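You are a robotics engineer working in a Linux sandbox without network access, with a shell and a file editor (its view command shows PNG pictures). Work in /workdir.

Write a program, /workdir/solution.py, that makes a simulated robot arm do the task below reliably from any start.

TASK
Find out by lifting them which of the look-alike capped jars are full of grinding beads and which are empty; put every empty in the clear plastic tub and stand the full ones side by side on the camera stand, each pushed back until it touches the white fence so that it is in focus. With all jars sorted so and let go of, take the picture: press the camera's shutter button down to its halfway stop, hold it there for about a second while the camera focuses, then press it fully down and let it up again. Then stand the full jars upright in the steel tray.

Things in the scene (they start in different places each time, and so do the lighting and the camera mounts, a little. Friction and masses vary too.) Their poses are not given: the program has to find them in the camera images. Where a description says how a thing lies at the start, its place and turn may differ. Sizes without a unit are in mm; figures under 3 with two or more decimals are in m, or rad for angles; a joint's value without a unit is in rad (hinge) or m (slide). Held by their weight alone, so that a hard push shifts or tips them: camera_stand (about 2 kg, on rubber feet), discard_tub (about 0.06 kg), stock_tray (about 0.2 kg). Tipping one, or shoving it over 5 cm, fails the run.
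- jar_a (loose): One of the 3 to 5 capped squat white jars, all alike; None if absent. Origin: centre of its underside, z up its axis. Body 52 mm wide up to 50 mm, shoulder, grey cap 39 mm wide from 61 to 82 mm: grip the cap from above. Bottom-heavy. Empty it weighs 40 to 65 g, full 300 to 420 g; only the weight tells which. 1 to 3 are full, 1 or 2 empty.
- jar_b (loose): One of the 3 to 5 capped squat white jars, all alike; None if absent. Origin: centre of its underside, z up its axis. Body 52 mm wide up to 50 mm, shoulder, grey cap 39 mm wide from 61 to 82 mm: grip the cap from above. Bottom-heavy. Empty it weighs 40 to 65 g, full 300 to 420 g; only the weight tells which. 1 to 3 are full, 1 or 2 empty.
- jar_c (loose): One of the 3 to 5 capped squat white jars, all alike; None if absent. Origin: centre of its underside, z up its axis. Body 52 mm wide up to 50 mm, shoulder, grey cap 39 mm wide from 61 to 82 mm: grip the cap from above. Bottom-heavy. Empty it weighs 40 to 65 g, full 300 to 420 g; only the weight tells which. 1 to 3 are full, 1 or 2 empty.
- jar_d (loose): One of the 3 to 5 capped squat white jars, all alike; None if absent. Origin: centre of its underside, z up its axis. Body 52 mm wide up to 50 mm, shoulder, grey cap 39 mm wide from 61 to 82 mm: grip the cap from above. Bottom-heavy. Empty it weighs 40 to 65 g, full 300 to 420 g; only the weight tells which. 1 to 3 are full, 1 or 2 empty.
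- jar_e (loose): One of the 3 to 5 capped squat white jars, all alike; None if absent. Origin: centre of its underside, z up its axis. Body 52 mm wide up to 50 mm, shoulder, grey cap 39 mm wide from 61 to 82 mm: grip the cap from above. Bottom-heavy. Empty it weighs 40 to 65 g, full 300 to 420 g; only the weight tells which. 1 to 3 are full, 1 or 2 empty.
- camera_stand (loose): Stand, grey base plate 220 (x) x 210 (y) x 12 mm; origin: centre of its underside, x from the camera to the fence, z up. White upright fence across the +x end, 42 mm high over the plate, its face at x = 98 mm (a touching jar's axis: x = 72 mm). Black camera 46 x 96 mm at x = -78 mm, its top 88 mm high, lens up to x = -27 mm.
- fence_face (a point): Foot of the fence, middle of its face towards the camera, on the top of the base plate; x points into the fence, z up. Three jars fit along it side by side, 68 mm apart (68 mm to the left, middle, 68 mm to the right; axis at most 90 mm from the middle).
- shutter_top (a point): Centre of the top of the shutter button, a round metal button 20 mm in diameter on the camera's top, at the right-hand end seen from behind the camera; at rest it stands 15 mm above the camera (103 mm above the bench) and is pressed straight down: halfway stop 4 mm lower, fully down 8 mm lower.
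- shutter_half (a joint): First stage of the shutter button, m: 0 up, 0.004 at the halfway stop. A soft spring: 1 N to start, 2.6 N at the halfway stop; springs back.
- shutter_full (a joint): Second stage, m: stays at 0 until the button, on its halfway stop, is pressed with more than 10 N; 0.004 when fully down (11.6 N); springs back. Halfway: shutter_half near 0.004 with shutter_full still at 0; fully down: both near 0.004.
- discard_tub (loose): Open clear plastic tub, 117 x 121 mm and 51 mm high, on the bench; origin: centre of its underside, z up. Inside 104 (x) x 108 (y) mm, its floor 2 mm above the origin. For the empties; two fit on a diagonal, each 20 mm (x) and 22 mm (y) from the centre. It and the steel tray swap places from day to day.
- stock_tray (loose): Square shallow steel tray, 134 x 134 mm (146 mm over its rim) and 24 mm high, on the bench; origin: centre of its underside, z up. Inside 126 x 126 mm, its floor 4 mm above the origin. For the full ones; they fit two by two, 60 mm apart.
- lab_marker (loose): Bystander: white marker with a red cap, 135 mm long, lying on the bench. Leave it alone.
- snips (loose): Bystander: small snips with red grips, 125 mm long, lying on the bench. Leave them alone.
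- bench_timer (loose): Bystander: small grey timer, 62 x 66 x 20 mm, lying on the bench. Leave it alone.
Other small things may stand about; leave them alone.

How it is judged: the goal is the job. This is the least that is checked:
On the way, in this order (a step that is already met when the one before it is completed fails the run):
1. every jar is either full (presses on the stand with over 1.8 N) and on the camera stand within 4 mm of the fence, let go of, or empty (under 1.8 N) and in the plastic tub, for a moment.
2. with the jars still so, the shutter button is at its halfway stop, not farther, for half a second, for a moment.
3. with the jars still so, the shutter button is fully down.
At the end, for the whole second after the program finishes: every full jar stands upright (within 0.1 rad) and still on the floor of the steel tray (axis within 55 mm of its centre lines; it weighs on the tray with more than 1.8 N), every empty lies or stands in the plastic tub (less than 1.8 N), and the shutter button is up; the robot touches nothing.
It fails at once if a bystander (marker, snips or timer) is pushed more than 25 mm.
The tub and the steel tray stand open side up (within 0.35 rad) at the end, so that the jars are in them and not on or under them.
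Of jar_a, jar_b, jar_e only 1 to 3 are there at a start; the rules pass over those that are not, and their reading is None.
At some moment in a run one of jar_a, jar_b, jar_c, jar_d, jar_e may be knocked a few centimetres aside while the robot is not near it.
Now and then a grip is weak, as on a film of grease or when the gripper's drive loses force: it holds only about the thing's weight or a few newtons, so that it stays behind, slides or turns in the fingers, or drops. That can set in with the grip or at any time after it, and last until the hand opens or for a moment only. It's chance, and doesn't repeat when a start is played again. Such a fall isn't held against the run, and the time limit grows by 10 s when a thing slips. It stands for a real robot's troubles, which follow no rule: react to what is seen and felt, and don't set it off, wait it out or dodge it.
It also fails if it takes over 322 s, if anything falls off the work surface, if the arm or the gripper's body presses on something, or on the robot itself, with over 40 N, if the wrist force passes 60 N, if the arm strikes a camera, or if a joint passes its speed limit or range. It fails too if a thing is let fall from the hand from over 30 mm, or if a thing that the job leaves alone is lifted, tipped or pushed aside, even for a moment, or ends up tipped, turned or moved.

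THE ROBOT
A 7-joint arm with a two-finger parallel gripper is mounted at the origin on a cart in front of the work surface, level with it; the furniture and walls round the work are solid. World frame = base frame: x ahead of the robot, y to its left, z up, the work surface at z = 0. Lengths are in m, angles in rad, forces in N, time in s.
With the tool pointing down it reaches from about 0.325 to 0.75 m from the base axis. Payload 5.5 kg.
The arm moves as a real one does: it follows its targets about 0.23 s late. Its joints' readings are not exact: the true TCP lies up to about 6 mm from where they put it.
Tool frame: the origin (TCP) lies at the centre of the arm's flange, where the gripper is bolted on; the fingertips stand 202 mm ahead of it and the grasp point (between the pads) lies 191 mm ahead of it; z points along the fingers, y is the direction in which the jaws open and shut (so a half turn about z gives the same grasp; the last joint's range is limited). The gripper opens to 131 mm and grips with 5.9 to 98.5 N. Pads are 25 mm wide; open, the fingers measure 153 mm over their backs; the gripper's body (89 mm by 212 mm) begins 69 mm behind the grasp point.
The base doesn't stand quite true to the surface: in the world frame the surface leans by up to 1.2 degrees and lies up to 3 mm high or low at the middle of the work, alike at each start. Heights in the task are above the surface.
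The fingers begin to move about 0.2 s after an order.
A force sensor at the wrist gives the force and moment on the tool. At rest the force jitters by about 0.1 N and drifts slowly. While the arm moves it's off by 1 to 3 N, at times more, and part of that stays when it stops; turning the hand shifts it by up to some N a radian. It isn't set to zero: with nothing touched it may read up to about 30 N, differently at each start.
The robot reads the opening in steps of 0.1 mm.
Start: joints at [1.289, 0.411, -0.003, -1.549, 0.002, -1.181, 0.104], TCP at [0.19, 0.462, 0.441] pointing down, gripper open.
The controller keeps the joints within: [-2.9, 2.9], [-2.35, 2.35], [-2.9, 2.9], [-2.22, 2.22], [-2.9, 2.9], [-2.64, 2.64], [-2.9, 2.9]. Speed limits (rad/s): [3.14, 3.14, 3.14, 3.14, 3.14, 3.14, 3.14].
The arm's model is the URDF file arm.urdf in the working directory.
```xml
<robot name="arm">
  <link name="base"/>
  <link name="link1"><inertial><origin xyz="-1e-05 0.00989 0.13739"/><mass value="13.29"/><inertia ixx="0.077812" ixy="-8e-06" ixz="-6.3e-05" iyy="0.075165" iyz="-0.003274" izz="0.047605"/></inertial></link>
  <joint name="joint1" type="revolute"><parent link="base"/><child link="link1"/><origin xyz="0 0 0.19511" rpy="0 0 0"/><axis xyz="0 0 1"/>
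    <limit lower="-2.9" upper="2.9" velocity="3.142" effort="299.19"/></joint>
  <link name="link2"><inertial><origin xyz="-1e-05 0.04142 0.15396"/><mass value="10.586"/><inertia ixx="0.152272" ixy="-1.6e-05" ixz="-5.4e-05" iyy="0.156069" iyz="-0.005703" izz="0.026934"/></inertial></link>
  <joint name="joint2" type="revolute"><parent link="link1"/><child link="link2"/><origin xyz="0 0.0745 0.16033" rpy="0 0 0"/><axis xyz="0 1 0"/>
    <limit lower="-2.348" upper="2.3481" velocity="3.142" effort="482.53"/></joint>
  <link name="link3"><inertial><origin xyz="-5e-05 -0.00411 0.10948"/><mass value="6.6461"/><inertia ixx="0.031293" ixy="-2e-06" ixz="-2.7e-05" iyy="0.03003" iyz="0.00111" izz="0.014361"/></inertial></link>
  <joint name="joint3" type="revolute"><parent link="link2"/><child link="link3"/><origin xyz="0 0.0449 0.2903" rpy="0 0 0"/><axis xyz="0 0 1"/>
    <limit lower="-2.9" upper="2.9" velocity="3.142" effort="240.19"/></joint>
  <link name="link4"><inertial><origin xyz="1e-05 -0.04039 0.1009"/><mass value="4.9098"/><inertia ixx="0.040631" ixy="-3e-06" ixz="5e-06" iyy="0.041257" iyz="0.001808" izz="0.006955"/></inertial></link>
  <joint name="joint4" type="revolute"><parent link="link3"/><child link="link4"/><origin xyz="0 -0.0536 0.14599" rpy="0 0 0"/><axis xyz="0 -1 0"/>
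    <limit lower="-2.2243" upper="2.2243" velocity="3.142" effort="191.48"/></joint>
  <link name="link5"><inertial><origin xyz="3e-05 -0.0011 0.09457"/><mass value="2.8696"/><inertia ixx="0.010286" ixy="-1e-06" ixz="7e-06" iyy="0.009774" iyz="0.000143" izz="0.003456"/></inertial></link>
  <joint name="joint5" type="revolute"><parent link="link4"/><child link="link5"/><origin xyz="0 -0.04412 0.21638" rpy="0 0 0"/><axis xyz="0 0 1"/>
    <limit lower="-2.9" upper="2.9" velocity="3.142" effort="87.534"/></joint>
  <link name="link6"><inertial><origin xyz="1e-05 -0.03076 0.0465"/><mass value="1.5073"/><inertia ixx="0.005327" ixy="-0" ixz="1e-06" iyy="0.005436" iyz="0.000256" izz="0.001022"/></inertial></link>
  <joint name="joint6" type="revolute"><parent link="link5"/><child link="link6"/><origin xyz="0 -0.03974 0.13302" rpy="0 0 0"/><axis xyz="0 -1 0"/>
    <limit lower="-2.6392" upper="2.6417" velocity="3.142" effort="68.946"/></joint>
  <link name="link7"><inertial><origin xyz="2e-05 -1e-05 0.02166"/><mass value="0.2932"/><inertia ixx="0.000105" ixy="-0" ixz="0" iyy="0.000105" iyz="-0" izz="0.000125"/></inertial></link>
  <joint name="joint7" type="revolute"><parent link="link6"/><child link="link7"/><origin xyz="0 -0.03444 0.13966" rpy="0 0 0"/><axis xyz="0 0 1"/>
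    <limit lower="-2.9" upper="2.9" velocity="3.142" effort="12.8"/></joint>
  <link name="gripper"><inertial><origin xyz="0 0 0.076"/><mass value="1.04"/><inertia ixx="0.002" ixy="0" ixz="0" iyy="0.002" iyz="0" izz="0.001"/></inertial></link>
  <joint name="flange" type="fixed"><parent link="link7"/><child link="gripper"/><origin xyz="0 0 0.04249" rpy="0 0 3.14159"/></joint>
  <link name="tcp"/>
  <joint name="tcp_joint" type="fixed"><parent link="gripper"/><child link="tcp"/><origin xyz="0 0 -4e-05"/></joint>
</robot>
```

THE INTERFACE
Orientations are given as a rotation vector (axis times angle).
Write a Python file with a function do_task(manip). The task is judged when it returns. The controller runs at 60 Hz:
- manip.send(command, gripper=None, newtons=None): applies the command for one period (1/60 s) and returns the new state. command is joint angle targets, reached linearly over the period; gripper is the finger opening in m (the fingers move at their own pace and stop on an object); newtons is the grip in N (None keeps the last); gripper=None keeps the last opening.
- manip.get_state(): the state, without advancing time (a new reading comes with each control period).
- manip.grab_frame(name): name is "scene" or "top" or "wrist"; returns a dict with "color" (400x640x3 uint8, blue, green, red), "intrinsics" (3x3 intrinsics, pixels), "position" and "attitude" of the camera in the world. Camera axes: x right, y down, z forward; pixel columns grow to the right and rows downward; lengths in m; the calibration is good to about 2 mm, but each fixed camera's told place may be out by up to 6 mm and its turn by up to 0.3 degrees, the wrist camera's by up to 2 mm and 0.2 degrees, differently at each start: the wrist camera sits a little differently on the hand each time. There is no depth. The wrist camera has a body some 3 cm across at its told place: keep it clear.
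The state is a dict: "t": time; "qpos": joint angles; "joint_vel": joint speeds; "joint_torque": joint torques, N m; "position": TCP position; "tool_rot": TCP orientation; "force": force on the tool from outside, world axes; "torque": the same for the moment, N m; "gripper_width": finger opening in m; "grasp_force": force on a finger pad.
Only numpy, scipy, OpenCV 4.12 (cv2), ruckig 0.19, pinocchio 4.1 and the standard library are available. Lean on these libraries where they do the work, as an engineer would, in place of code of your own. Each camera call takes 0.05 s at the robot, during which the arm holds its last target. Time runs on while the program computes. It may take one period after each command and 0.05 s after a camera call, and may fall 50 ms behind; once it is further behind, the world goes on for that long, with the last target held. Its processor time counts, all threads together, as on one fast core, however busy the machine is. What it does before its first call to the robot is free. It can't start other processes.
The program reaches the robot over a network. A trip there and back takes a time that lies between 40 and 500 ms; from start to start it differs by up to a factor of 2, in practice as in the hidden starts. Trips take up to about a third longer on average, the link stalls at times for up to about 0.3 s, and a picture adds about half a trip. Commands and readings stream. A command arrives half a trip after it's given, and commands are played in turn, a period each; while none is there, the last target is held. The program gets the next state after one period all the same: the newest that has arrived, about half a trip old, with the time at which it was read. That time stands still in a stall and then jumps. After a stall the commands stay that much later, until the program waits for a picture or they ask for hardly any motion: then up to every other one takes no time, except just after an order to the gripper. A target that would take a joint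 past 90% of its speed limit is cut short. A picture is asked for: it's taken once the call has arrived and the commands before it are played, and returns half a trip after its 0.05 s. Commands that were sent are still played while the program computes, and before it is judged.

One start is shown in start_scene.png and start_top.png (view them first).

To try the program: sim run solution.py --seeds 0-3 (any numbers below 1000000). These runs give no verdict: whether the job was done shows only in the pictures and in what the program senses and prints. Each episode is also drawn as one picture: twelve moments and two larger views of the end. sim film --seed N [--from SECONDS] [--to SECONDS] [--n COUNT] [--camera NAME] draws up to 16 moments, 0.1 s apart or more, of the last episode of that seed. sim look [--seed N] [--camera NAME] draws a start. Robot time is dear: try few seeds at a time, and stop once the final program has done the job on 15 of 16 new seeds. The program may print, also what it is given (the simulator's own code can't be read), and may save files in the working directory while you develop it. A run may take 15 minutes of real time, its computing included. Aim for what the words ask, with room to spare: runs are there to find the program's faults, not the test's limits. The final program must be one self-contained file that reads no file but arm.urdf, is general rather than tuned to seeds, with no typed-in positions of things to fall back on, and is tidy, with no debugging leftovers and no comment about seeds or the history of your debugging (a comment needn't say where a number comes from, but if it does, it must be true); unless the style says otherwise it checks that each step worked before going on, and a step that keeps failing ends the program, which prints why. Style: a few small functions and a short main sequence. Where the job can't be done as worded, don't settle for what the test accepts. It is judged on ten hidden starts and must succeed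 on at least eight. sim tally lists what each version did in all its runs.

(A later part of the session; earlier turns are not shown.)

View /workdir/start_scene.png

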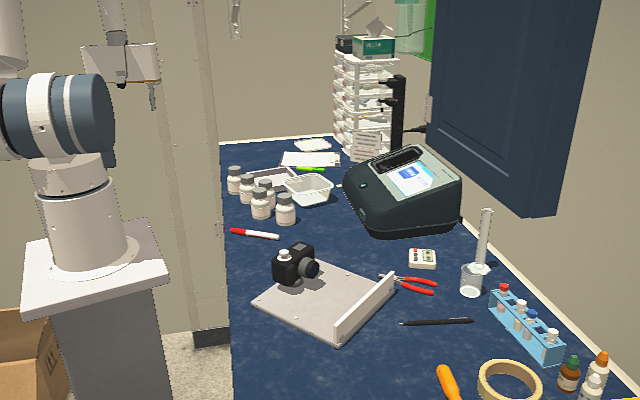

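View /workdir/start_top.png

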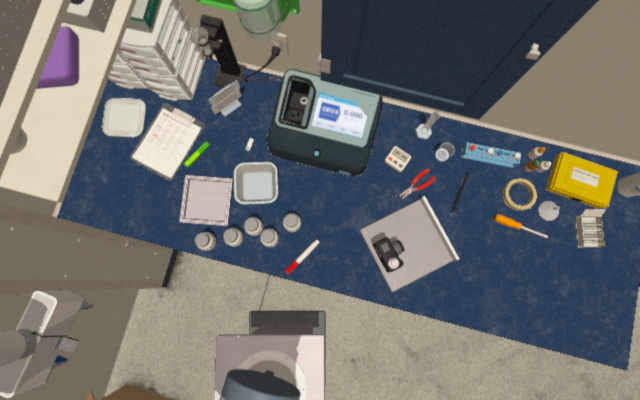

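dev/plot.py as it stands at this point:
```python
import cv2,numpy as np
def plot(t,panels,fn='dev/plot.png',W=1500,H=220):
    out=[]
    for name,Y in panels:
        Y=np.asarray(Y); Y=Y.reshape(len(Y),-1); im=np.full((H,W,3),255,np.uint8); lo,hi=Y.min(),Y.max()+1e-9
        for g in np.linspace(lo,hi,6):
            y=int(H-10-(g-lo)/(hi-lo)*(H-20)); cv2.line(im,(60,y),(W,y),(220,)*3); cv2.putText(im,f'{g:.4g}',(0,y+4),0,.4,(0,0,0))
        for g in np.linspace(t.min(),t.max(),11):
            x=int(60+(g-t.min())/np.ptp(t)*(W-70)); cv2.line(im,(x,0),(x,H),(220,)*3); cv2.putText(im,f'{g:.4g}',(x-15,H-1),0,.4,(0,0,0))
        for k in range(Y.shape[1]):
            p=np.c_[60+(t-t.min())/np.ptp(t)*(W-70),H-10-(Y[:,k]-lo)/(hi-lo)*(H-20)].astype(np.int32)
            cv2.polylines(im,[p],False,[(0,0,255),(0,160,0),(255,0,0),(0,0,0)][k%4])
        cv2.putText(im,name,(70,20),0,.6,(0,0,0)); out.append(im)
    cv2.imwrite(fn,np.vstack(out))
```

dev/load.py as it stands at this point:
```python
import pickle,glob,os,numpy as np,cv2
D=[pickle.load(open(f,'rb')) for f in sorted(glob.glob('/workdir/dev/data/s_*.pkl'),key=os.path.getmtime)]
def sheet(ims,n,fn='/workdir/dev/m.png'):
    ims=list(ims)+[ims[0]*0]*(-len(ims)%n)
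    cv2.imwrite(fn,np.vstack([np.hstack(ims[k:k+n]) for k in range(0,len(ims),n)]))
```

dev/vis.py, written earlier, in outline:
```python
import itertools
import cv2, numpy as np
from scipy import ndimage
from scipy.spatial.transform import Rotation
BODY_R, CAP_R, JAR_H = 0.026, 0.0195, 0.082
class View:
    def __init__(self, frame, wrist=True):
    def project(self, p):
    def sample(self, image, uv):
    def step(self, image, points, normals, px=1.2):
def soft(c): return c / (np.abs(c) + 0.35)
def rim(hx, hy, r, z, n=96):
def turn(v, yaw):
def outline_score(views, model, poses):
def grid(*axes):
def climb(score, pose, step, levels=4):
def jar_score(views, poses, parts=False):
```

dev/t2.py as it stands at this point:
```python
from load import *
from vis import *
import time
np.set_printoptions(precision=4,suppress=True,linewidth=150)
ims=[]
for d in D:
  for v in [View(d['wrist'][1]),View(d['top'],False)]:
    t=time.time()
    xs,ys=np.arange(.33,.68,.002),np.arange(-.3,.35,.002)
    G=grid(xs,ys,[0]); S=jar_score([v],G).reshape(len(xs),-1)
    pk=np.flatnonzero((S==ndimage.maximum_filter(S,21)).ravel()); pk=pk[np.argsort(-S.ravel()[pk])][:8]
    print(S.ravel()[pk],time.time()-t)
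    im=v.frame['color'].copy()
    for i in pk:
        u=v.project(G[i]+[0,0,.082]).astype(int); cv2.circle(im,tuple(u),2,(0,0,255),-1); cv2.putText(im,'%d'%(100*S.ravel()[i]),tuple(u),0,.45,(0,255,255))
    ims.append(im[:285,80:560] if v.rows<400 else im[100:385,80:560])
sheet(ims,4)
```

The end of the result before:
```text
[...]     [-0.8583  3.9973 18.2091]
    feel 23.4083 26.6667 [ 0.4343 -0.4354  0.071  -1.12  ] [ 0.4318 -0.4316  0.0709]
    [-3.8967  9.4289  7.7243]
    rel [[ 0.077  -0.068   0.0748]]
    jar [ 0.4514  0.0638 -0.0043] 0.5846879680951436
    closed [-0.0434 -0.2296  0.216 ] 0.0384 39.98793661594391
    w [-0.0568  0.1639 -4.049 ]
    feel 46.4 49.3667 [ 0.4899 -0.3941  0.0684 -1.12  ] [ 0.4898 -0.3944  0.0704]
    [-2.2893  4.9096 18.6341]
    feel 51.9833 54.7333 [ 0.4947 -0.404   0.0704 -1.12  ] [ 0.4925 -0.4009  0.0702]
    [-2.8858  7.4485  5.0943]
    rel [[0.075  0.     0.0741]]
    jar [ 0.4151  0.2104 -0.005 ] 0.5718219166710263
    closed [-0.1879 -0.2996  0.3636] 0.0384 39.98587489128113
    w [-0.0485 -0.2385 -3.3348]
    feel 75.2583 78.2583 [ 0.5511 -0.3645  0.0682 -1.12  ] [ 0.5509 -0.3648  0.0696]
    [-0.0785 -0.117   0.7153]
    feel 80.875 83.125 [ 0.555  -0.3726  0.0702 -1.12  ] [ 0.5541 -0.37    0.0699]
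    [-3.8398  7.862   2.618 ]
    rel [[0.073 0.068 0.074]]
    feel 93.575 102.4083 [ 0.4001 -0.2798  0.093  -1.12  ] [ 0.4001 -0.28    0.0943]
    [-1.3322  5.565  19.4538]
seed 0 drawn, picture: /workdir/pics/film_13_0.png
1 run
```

```bash
cd /workdir/dev; python3 - <<'E'
import pickle,numpy as np,cv2
from plot import plot
from load import sheet
F,L=pickle.load(open('p3.pkl','rb'))
def P(a,b,fn):
    l=L[(L[:,0]>a)&(L[:,0]<b)]
    plot(l[:,0],[('z cmd/meas',1000*l[:,[3,7]]),('y cmd/meas',1000*l[:,[2,6]]),('F',l[:,8:11]-l[0,8:11])],fn,W=950,H=260)
    return cv2.imread(fn)
sheet([P(46,58,'plot.png'),P(75,87,'plot.png'),P(93.5,109,'plot.png'),P(101,104,'plot.png')],2,'plot.png')
sheet([f['color'][:300,80:560] for f in F],4)
E
```

View /workdir/dev/plot.png

View /workdir/dev/m.png

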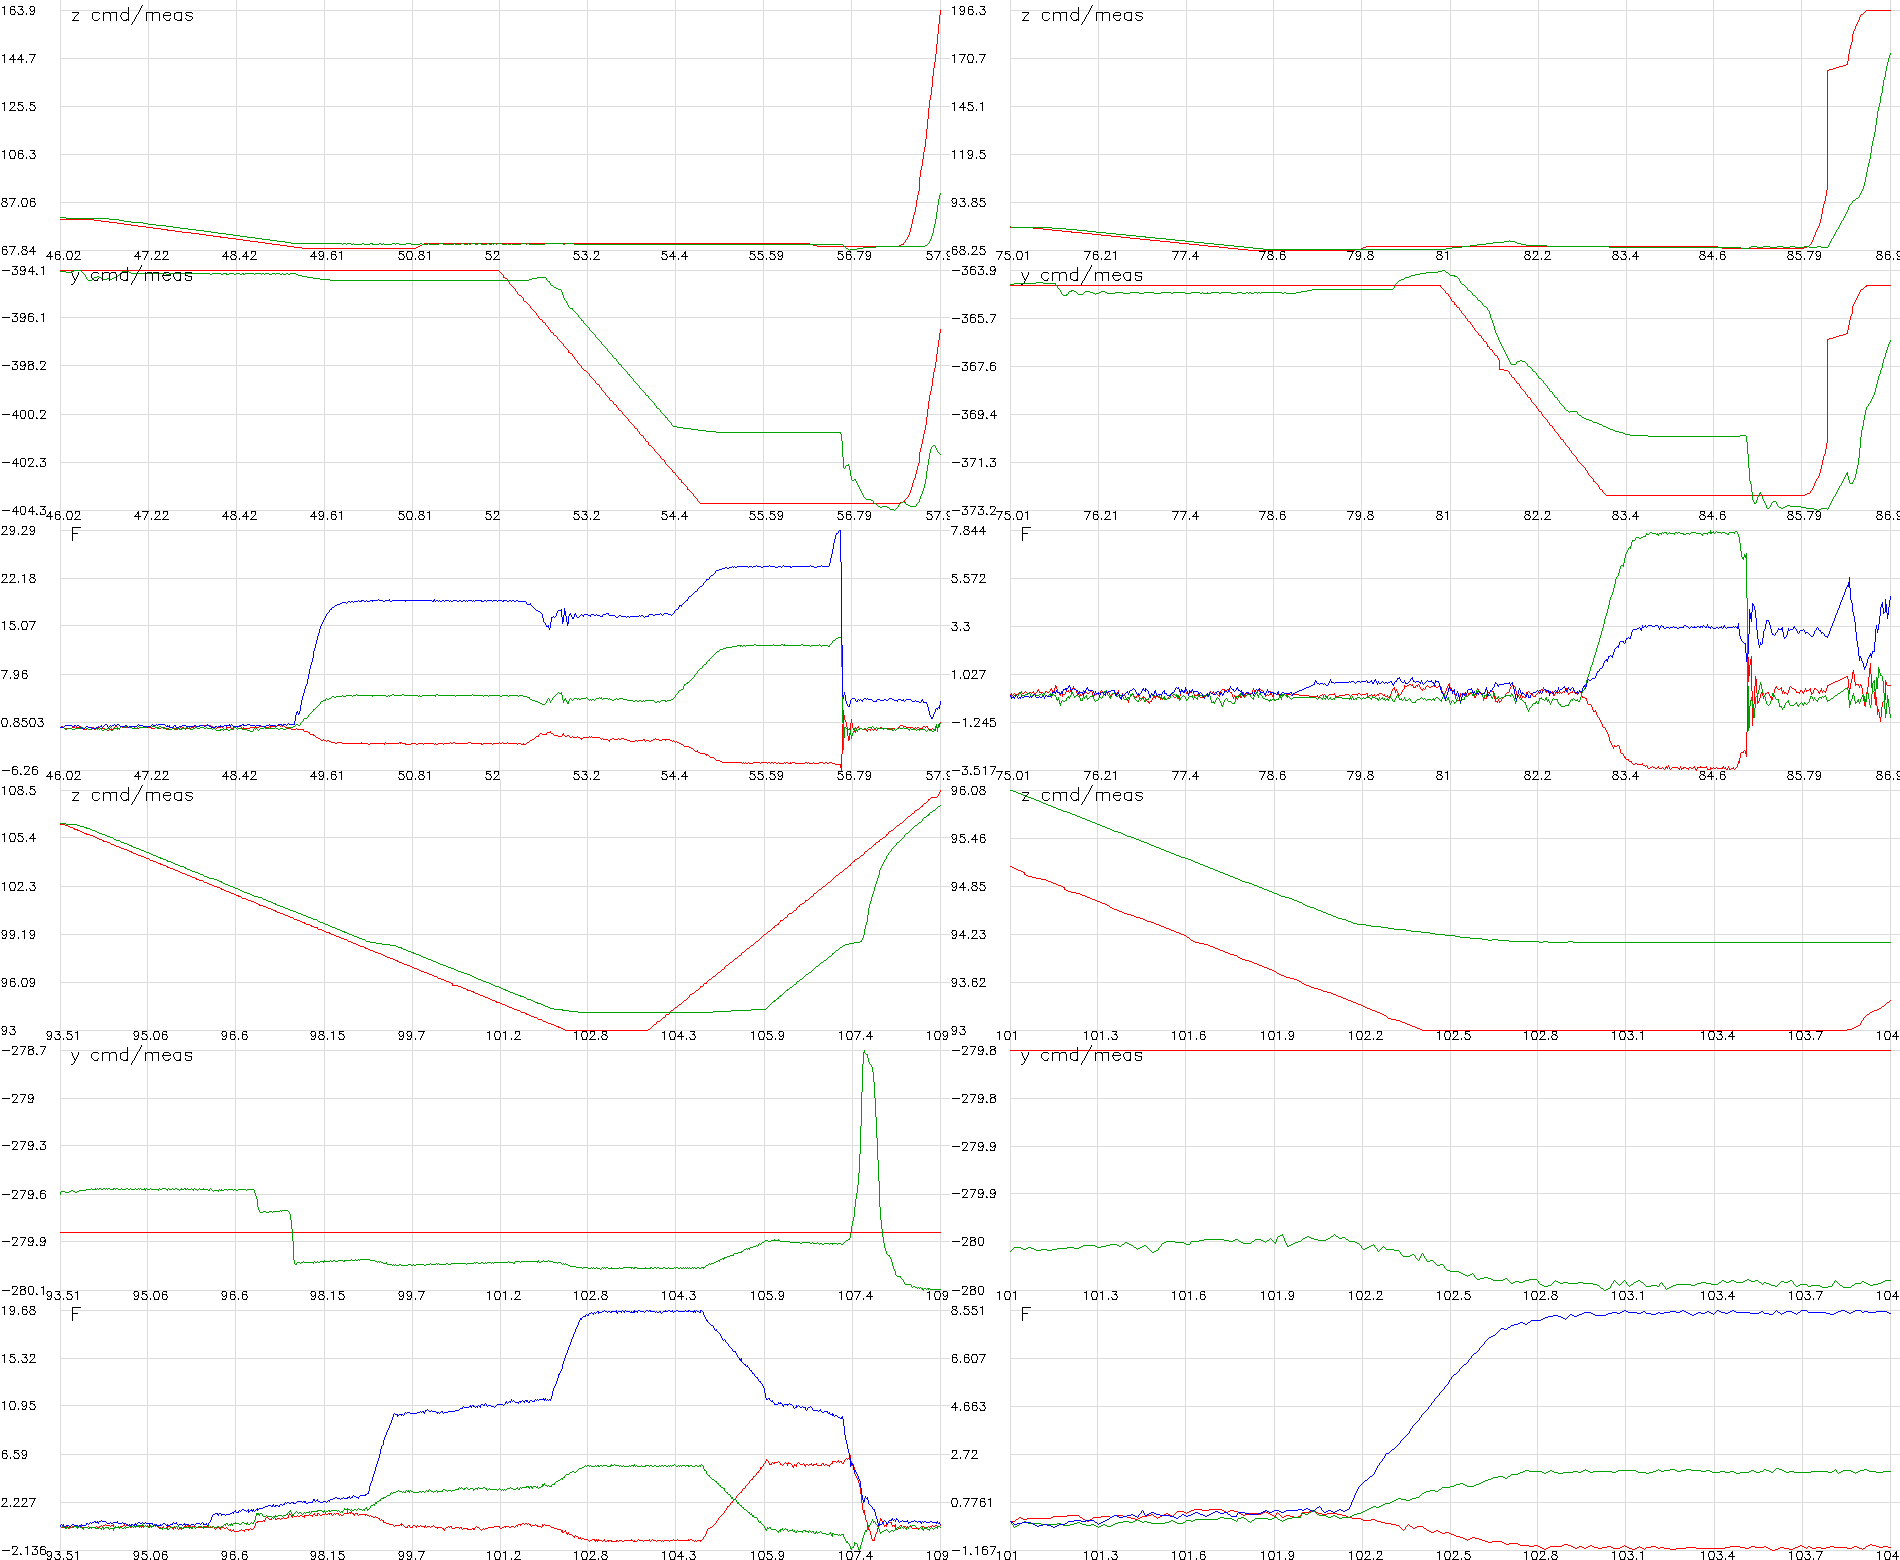

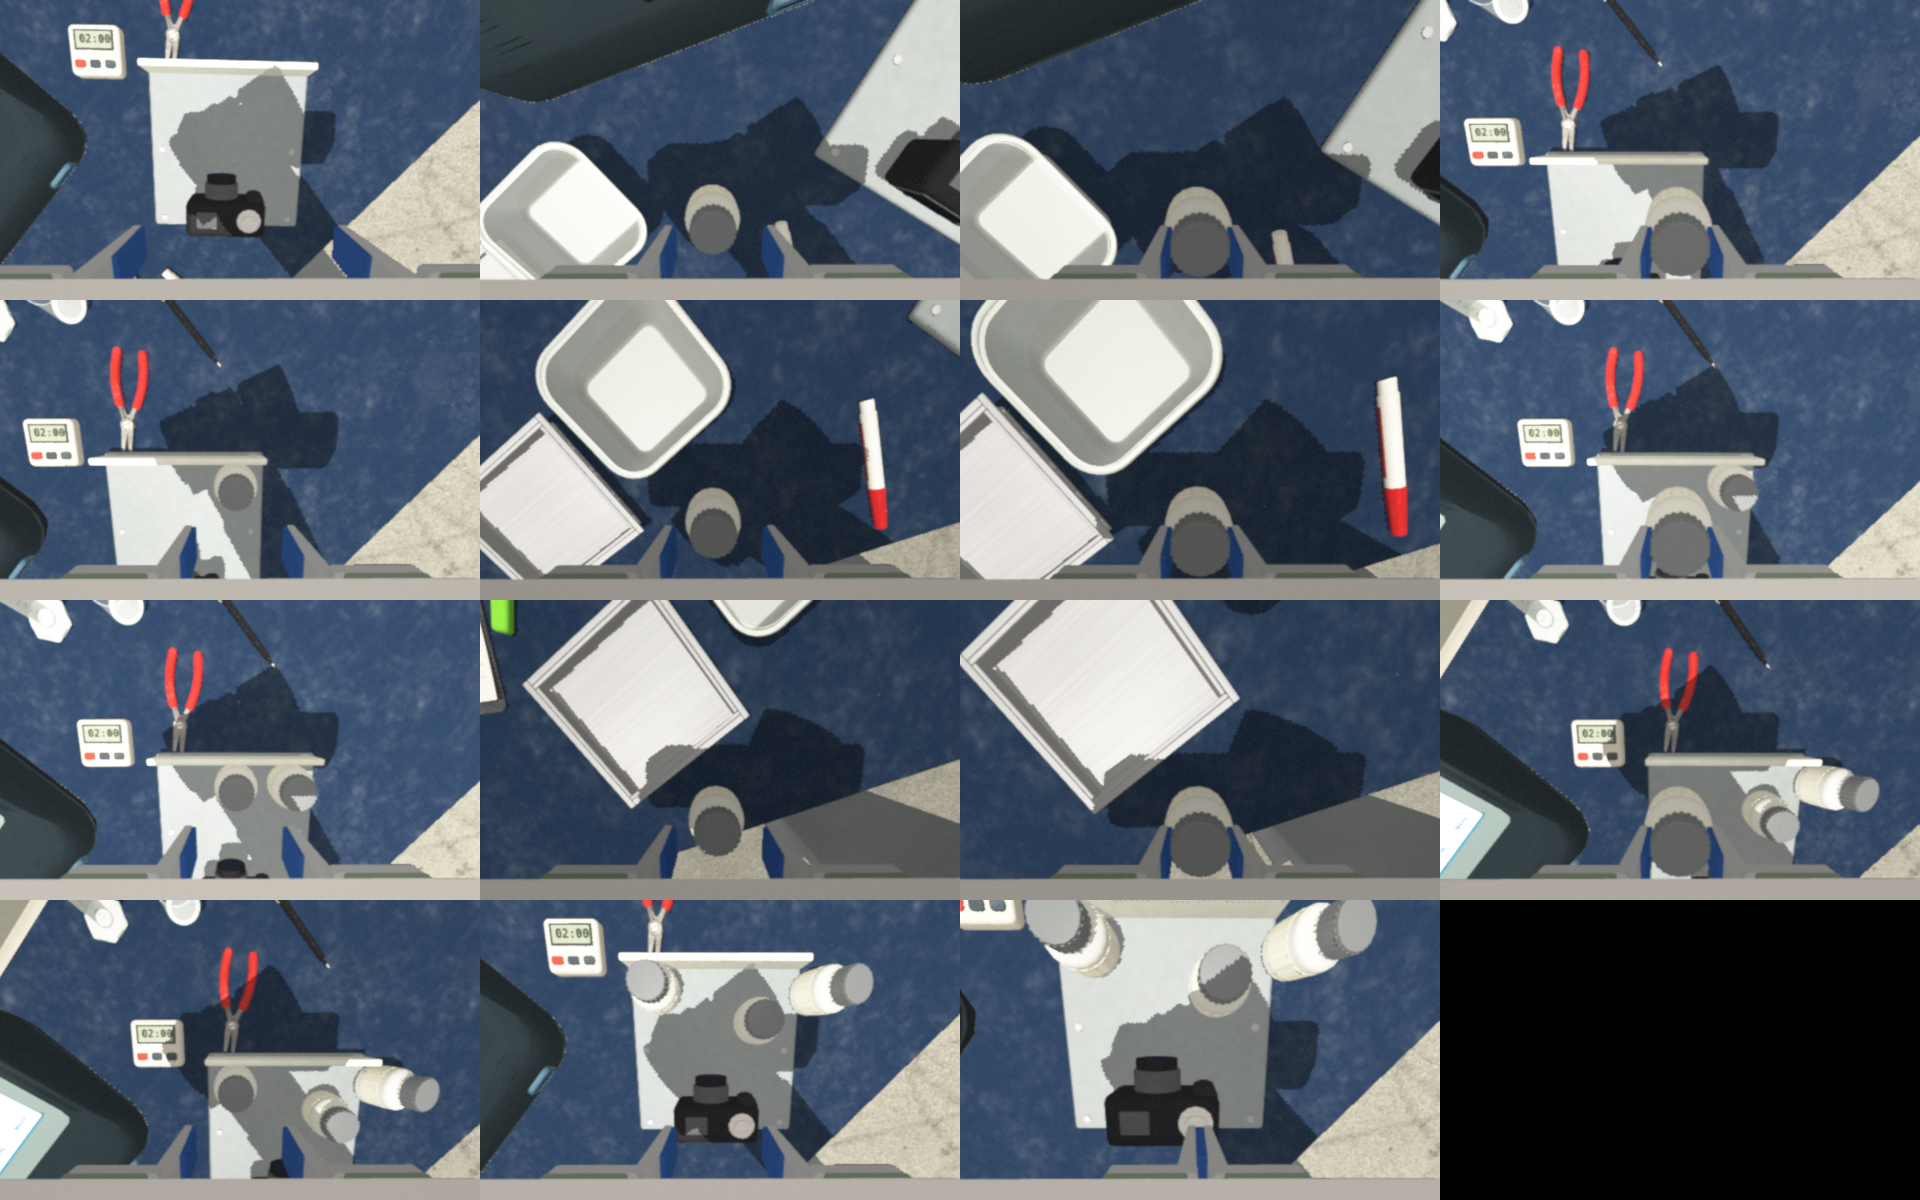

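```bash
cd /workdir; sim film --seed 0 --from 58 --to 72 --n 12 --camera scene
```

```text
picture: /workdir/pics/part_0_0.png
```

View /workdir/pics/part_0_0.png

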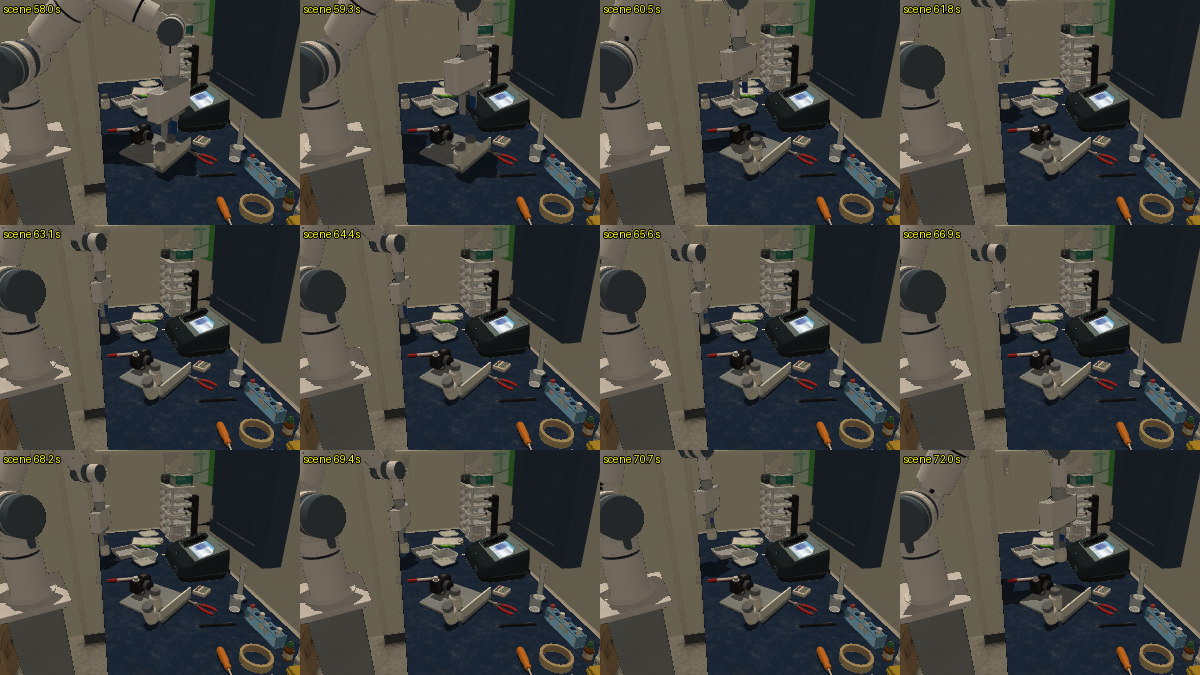

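```bash
cd /workdir/dev; cat > vis.py <<'E'
import cv2, numpy as np
from scipy import ndimage
from scipy.spatial.transform import Rotation
BODY_R, CAP_R, JAR_H = 0.026, 0.0195, 0.082
UP=np.array([0,0,1.])
class View:
    def __init__(self, frame, rows=276):
        self.frame=frame
        self.eye = np.asarray(frame["position"])
        self.matrix = frame["intrinsics"] @ Rotation.from_rotvec(frame["attitude"]).as_matrix().T
        blue, _, red = cv2.split(cv2.GaussianBlur(frame["color"][:rows].astype(np.float32), (0, 0), 0.9))
        self.red = red
        slope = cv2.merge([cv2.Sobel(red, -1, 1, 0), cv2.Sobel(red, -1, 0, 1)]) / 8
        ridge = cv2.dilate(np.linalg.norm(slope, axis=2), np.ones((3, 3)))
        self.edges = slope / np.hypot(ridge, 2 + 0.012 * red)[..., None]
        bluish = (blue - red) / (blue + red + 20)
        bench = np.percentile(bluish, 88)
        self.pale = np.clip((0.7 - bluish / bench) / 0.3, 0, 1).astype(np.float32)
    def project(self, p):
        h = (p - self.eye) @ self.matrix.T
        return h[..., :2] / h[..., 2:]
    def sample(self, image, points):
        uv = self.project(points).astype(np.float32)
        return cv2.remap(image, uv, None, cv2.INTER_LINEAR)
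    def contrast(self, points, tangents, field=None):
        t = self.project(points + 0.001 * tangents) - self.project(points)
        length = np.linalg.norm(t, axis=-1) + 1e-9
        g = self.sample(self.edges if field is None else field, points)
        return (g[..., 0] * t[..., 1] - g[..., 1] * t[..., 0]) / length, (g * t).sum(-1) / length, length

def grid(*axes):
    return np.stack(np.meshgrid(*axes, indexing='ij'), -1).reshape(-1, len(axes))

def climb(score, pose, step, levels=3):
    moves = grid(*[[0, -s, s] if s else [0] for s in step])
    for _ in range(levels):
        for _ in range(12):
            s = score(pose + moves); best = s.argmax()
            pose = pose + moves[best]
            if best == 0: break
        moves = moves / 2
    return pose, s[best]

def jar_edges(view, poses):
    # pose: centre of cap top, tilt rotvec xy
    rot = Rotation.from_rotvec(np.c_[poses[:, 3:5], np.zeros(len(poses))]).as_matrix()
    foot = poses[:, None, :3] - JAR_H * rot[:, None, :, 2]
    eye = (view.eye - foot) @ rot
    spoke = lambda a: np.stack([np.cos(a), np.sin(a), 0 * a], -1)
    ring = np.linspace(0, 2 * np.pi, 24, endpoint=False)
    out=[]
    for radius, low, high in ((CAP_R, 0.061, JAR_H), (BODY_R, 0.002, 0.050)):
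        facing = (eye * spoke(ring)).sum(-1) > radius
        off_axis = np.linalg.norm(eye[..., :2], axis=-1)
        side = np.arctan2(eye[..., 1], eye[..., 0]) + np.arccos(np.minimum(radius / off_axis, 1)) * np.repeat([1, -1], 4)
        points = np.concatenate([radius * spoke(ring) + np.where(facing, low, high)[..., None] * UP,
            radius * spoke(side) + np.tile(np.linspace(low, high, 9)[1::2], 2)[:, None] * UP], 1)
        tangents = np.r_[spoke(ring + np.pi / 2) * radius * 2 * np.pi / 24, np.tile(UP * (high - low) / 4, (8, 1))]*200
        seen = np.ones(points.shape[:2]); seen[:, 24:] = off_axis > radius
        if radius == BODY_R:
            ray = eye - points
            at_cap = points + ray * (0.075 - points[..., 2:]) / np.maximum(ray[..., 2:],1e-3)
            seen *= np.linalg.norm(at_cap[..., :2], axis=-1) > CAP_R + 0.001
        back = rot.transpose(0, 2, 1)
        out.append((foot + points @ back, tangents @ back, seen))
    return out
def jar_score(view, poses, parts=False):
    sc=[]
    for p,t,seen in jar_edges(view,poses):
        across, along, length = view.contrast(p,t)
        w=seen*length
        sc.append(((np.abs(across)-np.abs(along))*w).sum(1)/w.sum(1))
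    return np.array(sc) if parts else np.mean(sc,0)
def draw(v,pts,im,col=(0,0,255),k=1):
    for u in v.project(pts): cv2.circle(im,tuple(np.round(((u+.5)*k-.5)*16).astype(int)),12,col,-1,cv2.LINE_AA,4)
E
cat > t2.py <<'E'
from load import *
from vis import *
import time
np.set_printoptions(precision=3,suppress=True,linewidth=150)
ims=[]
F,L=pickle.load(open('p3.pkl','rb'))
for f in [d['wrist'][1] for d in D]+[F[i] for i in (0,4,5,7,8,9,11,12,13,14)]:
    v=View(f)
    t=time.time()
    xs,ys=np.arange(.3,.68,.002),np.arange(-.55,.35,.002)
    G=grid(xs,ys,[0.083],[0],[0]); S=np.zeros(len(G))
    body=np.array([[0,0,0],[.012,0,0],[-.012,0,0],[0,.012,0],[0,-.012,0],[0,0,-.06]])
    ok=np.flatnonzero(np.concatenate([v.sample(v.pale,g[:,None,:3]+body).min(1) for g in np.array_split(G,5)])>.5)
    S[ok]=jar_score(v,G[ok]); S=S.reshape(len(xs),-1)
    pk=np.flatnonzero((S==ndimage.maximum_filter(S,21)).ravel()); pk=pk[np.argsort(-S.ravel()[pk])][:7]
    t1=time.time()-t
    im=v.frame['color'].copy(); r=[]
    for i in pk:
        p,s=climb(lambda P:jar_score(v,P),G[i],[.001,.001,0,.06,.06]); r.append(s)
        for e,_,seen in jar_edges(v,p[None]): 
            if s>.45: draw(v,e[seen>0],im)
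        u=v.project(p[:3]).astype(int);cv2.putText(im,'%d/%d t%d'%(100*S.ravel()[i],100*s,57*np.hypot(*p[3:])),tuple(u),0,.4,(0,255,255))
    print(S.ravel()[pk],np.array(r),len(ok),t1,time.time()-t)
    ims.append(im[:285,80:560])
sheet(ims,4)
E
python3 t2.py
```

View /workdir/dev/m.png

```text
[0.725 0.72  0.692 0.653 0.306 0.242 0.234] [0.757 0.779 0.785 0.695 0.331 0.271 0.265] 14002 0.3435859680175781 0.41861844062805176
[0.726 0.707 0.664 0.257 0.247 0.228 0.226] [0.77  0.773 0.714 0.283 0.258 0.258 0.247] 13867 0.26437830924987793 0.34108710289001465
[0.759 0.711 0.653 0.647 0.25  0.221 0.221] [0.795 0.792 0.664 0.704 0.267 0.26  0.252] 13275 0.23514223098754883 0.3186452388763428
[0.716 0.683 0.672 0.669 0.453 0.245 0.229] [0.752 0.777 0.738 0.744 0.453 0.316 0.265] 15746 0.3040156364440918 0.38272666931152344
[0.766 0.72  0.707 0.292 0.248 0.239 0.218] [0.782 0.787 0.777 0.634 0.288 0.277 0.267] 14925 0.2802162170410156 0.37688112258911133
[0.733 0.659 0.653 0.253 0.217 0.208 0.202] [0.796 0.732 0.668 0.333 0.245 0.262 0.211] 13958 0.2730438709259033 0.34374117851257324
[0.773 0.721 0.704 0.651 0.323 0.236 0.206] [0.795 0.746 0.739 0.729 0.367 0.259 0.213] 14282 0.2936692237854004 0.36163806915283203
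[0.759 0.723 0.665 0.648 0.26  0.233 0.221] [0.811 0.76  0.785 0.725 0.288 0.28  0.245] 17315 0.32439494132995605 0.4158902168273926
[0.762 0.755 0.719 0.681 0.657 0.257 0.217] [0.777 0.758 0.784 0.698 0.725 0.286 0.244] 14974 0.29273056983947754 0.36194562911987305
[0.727 0.671 0.66  0.66  0.476 0.276 0.222] [0.765 0.748 0.687 0.706 0.596 0.301 0.238] 14760 0.2729921340942383 0.3555152416229248
[0.22  0.21  0.207 0.191 0.168 0.166 0.163] [0.335 0.267 0.233 0.333 0.183 0.265 0.21 ] 8219 0.1899580955505371 0.29753613471984863
[0.623 0.246 0.177 0.168 0.159 0.148 0.111] [0.671 0.281 0.212 0.237 0.184 0.18  0.133] 5120 0.1274242401123047 0.2095961570739746
[0.666 0.25  0.206 0.203 0.128 0.127 0.088] [0.774 0.275 0.246 0.234 0.176 0.154 0.092] 4347 0.10401797294616699 0.19777417182922363
[0.584 0.245 0.219 0.207 0.196 0.182 0.16 ] [0.637 0.259 0.245 0.241 0.245 0.201 0.206] 4789 0.12189197540283203 0.20769834518432617
[0.62  0.576 0.252 0.232 0.141 0.134 0.134] [0.66  0.627 0.26  0.256 0.167 0.226 0.135] 4641 0.11336541175842285 0.18121576309204102
[0.694 0.179 0.174 0.165 0.159 0.158 0.135] [0.719 0.224 0.224 0.178 0.216 0.211 0.16 ] 4778 0.11297369003295898 0.18649816513061523
[0.599 0.315 0.304 0.269 0.225 0.224 0.185] [0.667 0.452 0.33  0.329 0.234 0.245 0.217] 5741 0.12508893013000488 0.21786928176879883
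[0.667 0.599 0.303 0.302 0.281 0.225 0.197] [0.684 0.656 0.327 0.43  0.346 0.235 0.213] 5604 0.13463711738586426 0.21088171005249023
[0.659 0.529 0.395 0.234 0.23  0.198 0.174] [0.721 0.601 0.662 0.234 0.26  0.299 0.264] 8561 0.16504454612731934 0.23728513717651367
[0.514 0.373 0.234 0.18  0.158 0.155 0.134] [0.631 0.482 0.328 0.216 0.177 0.185 0.241] 5997 0.1312565803527832 0.20305752754211426
```

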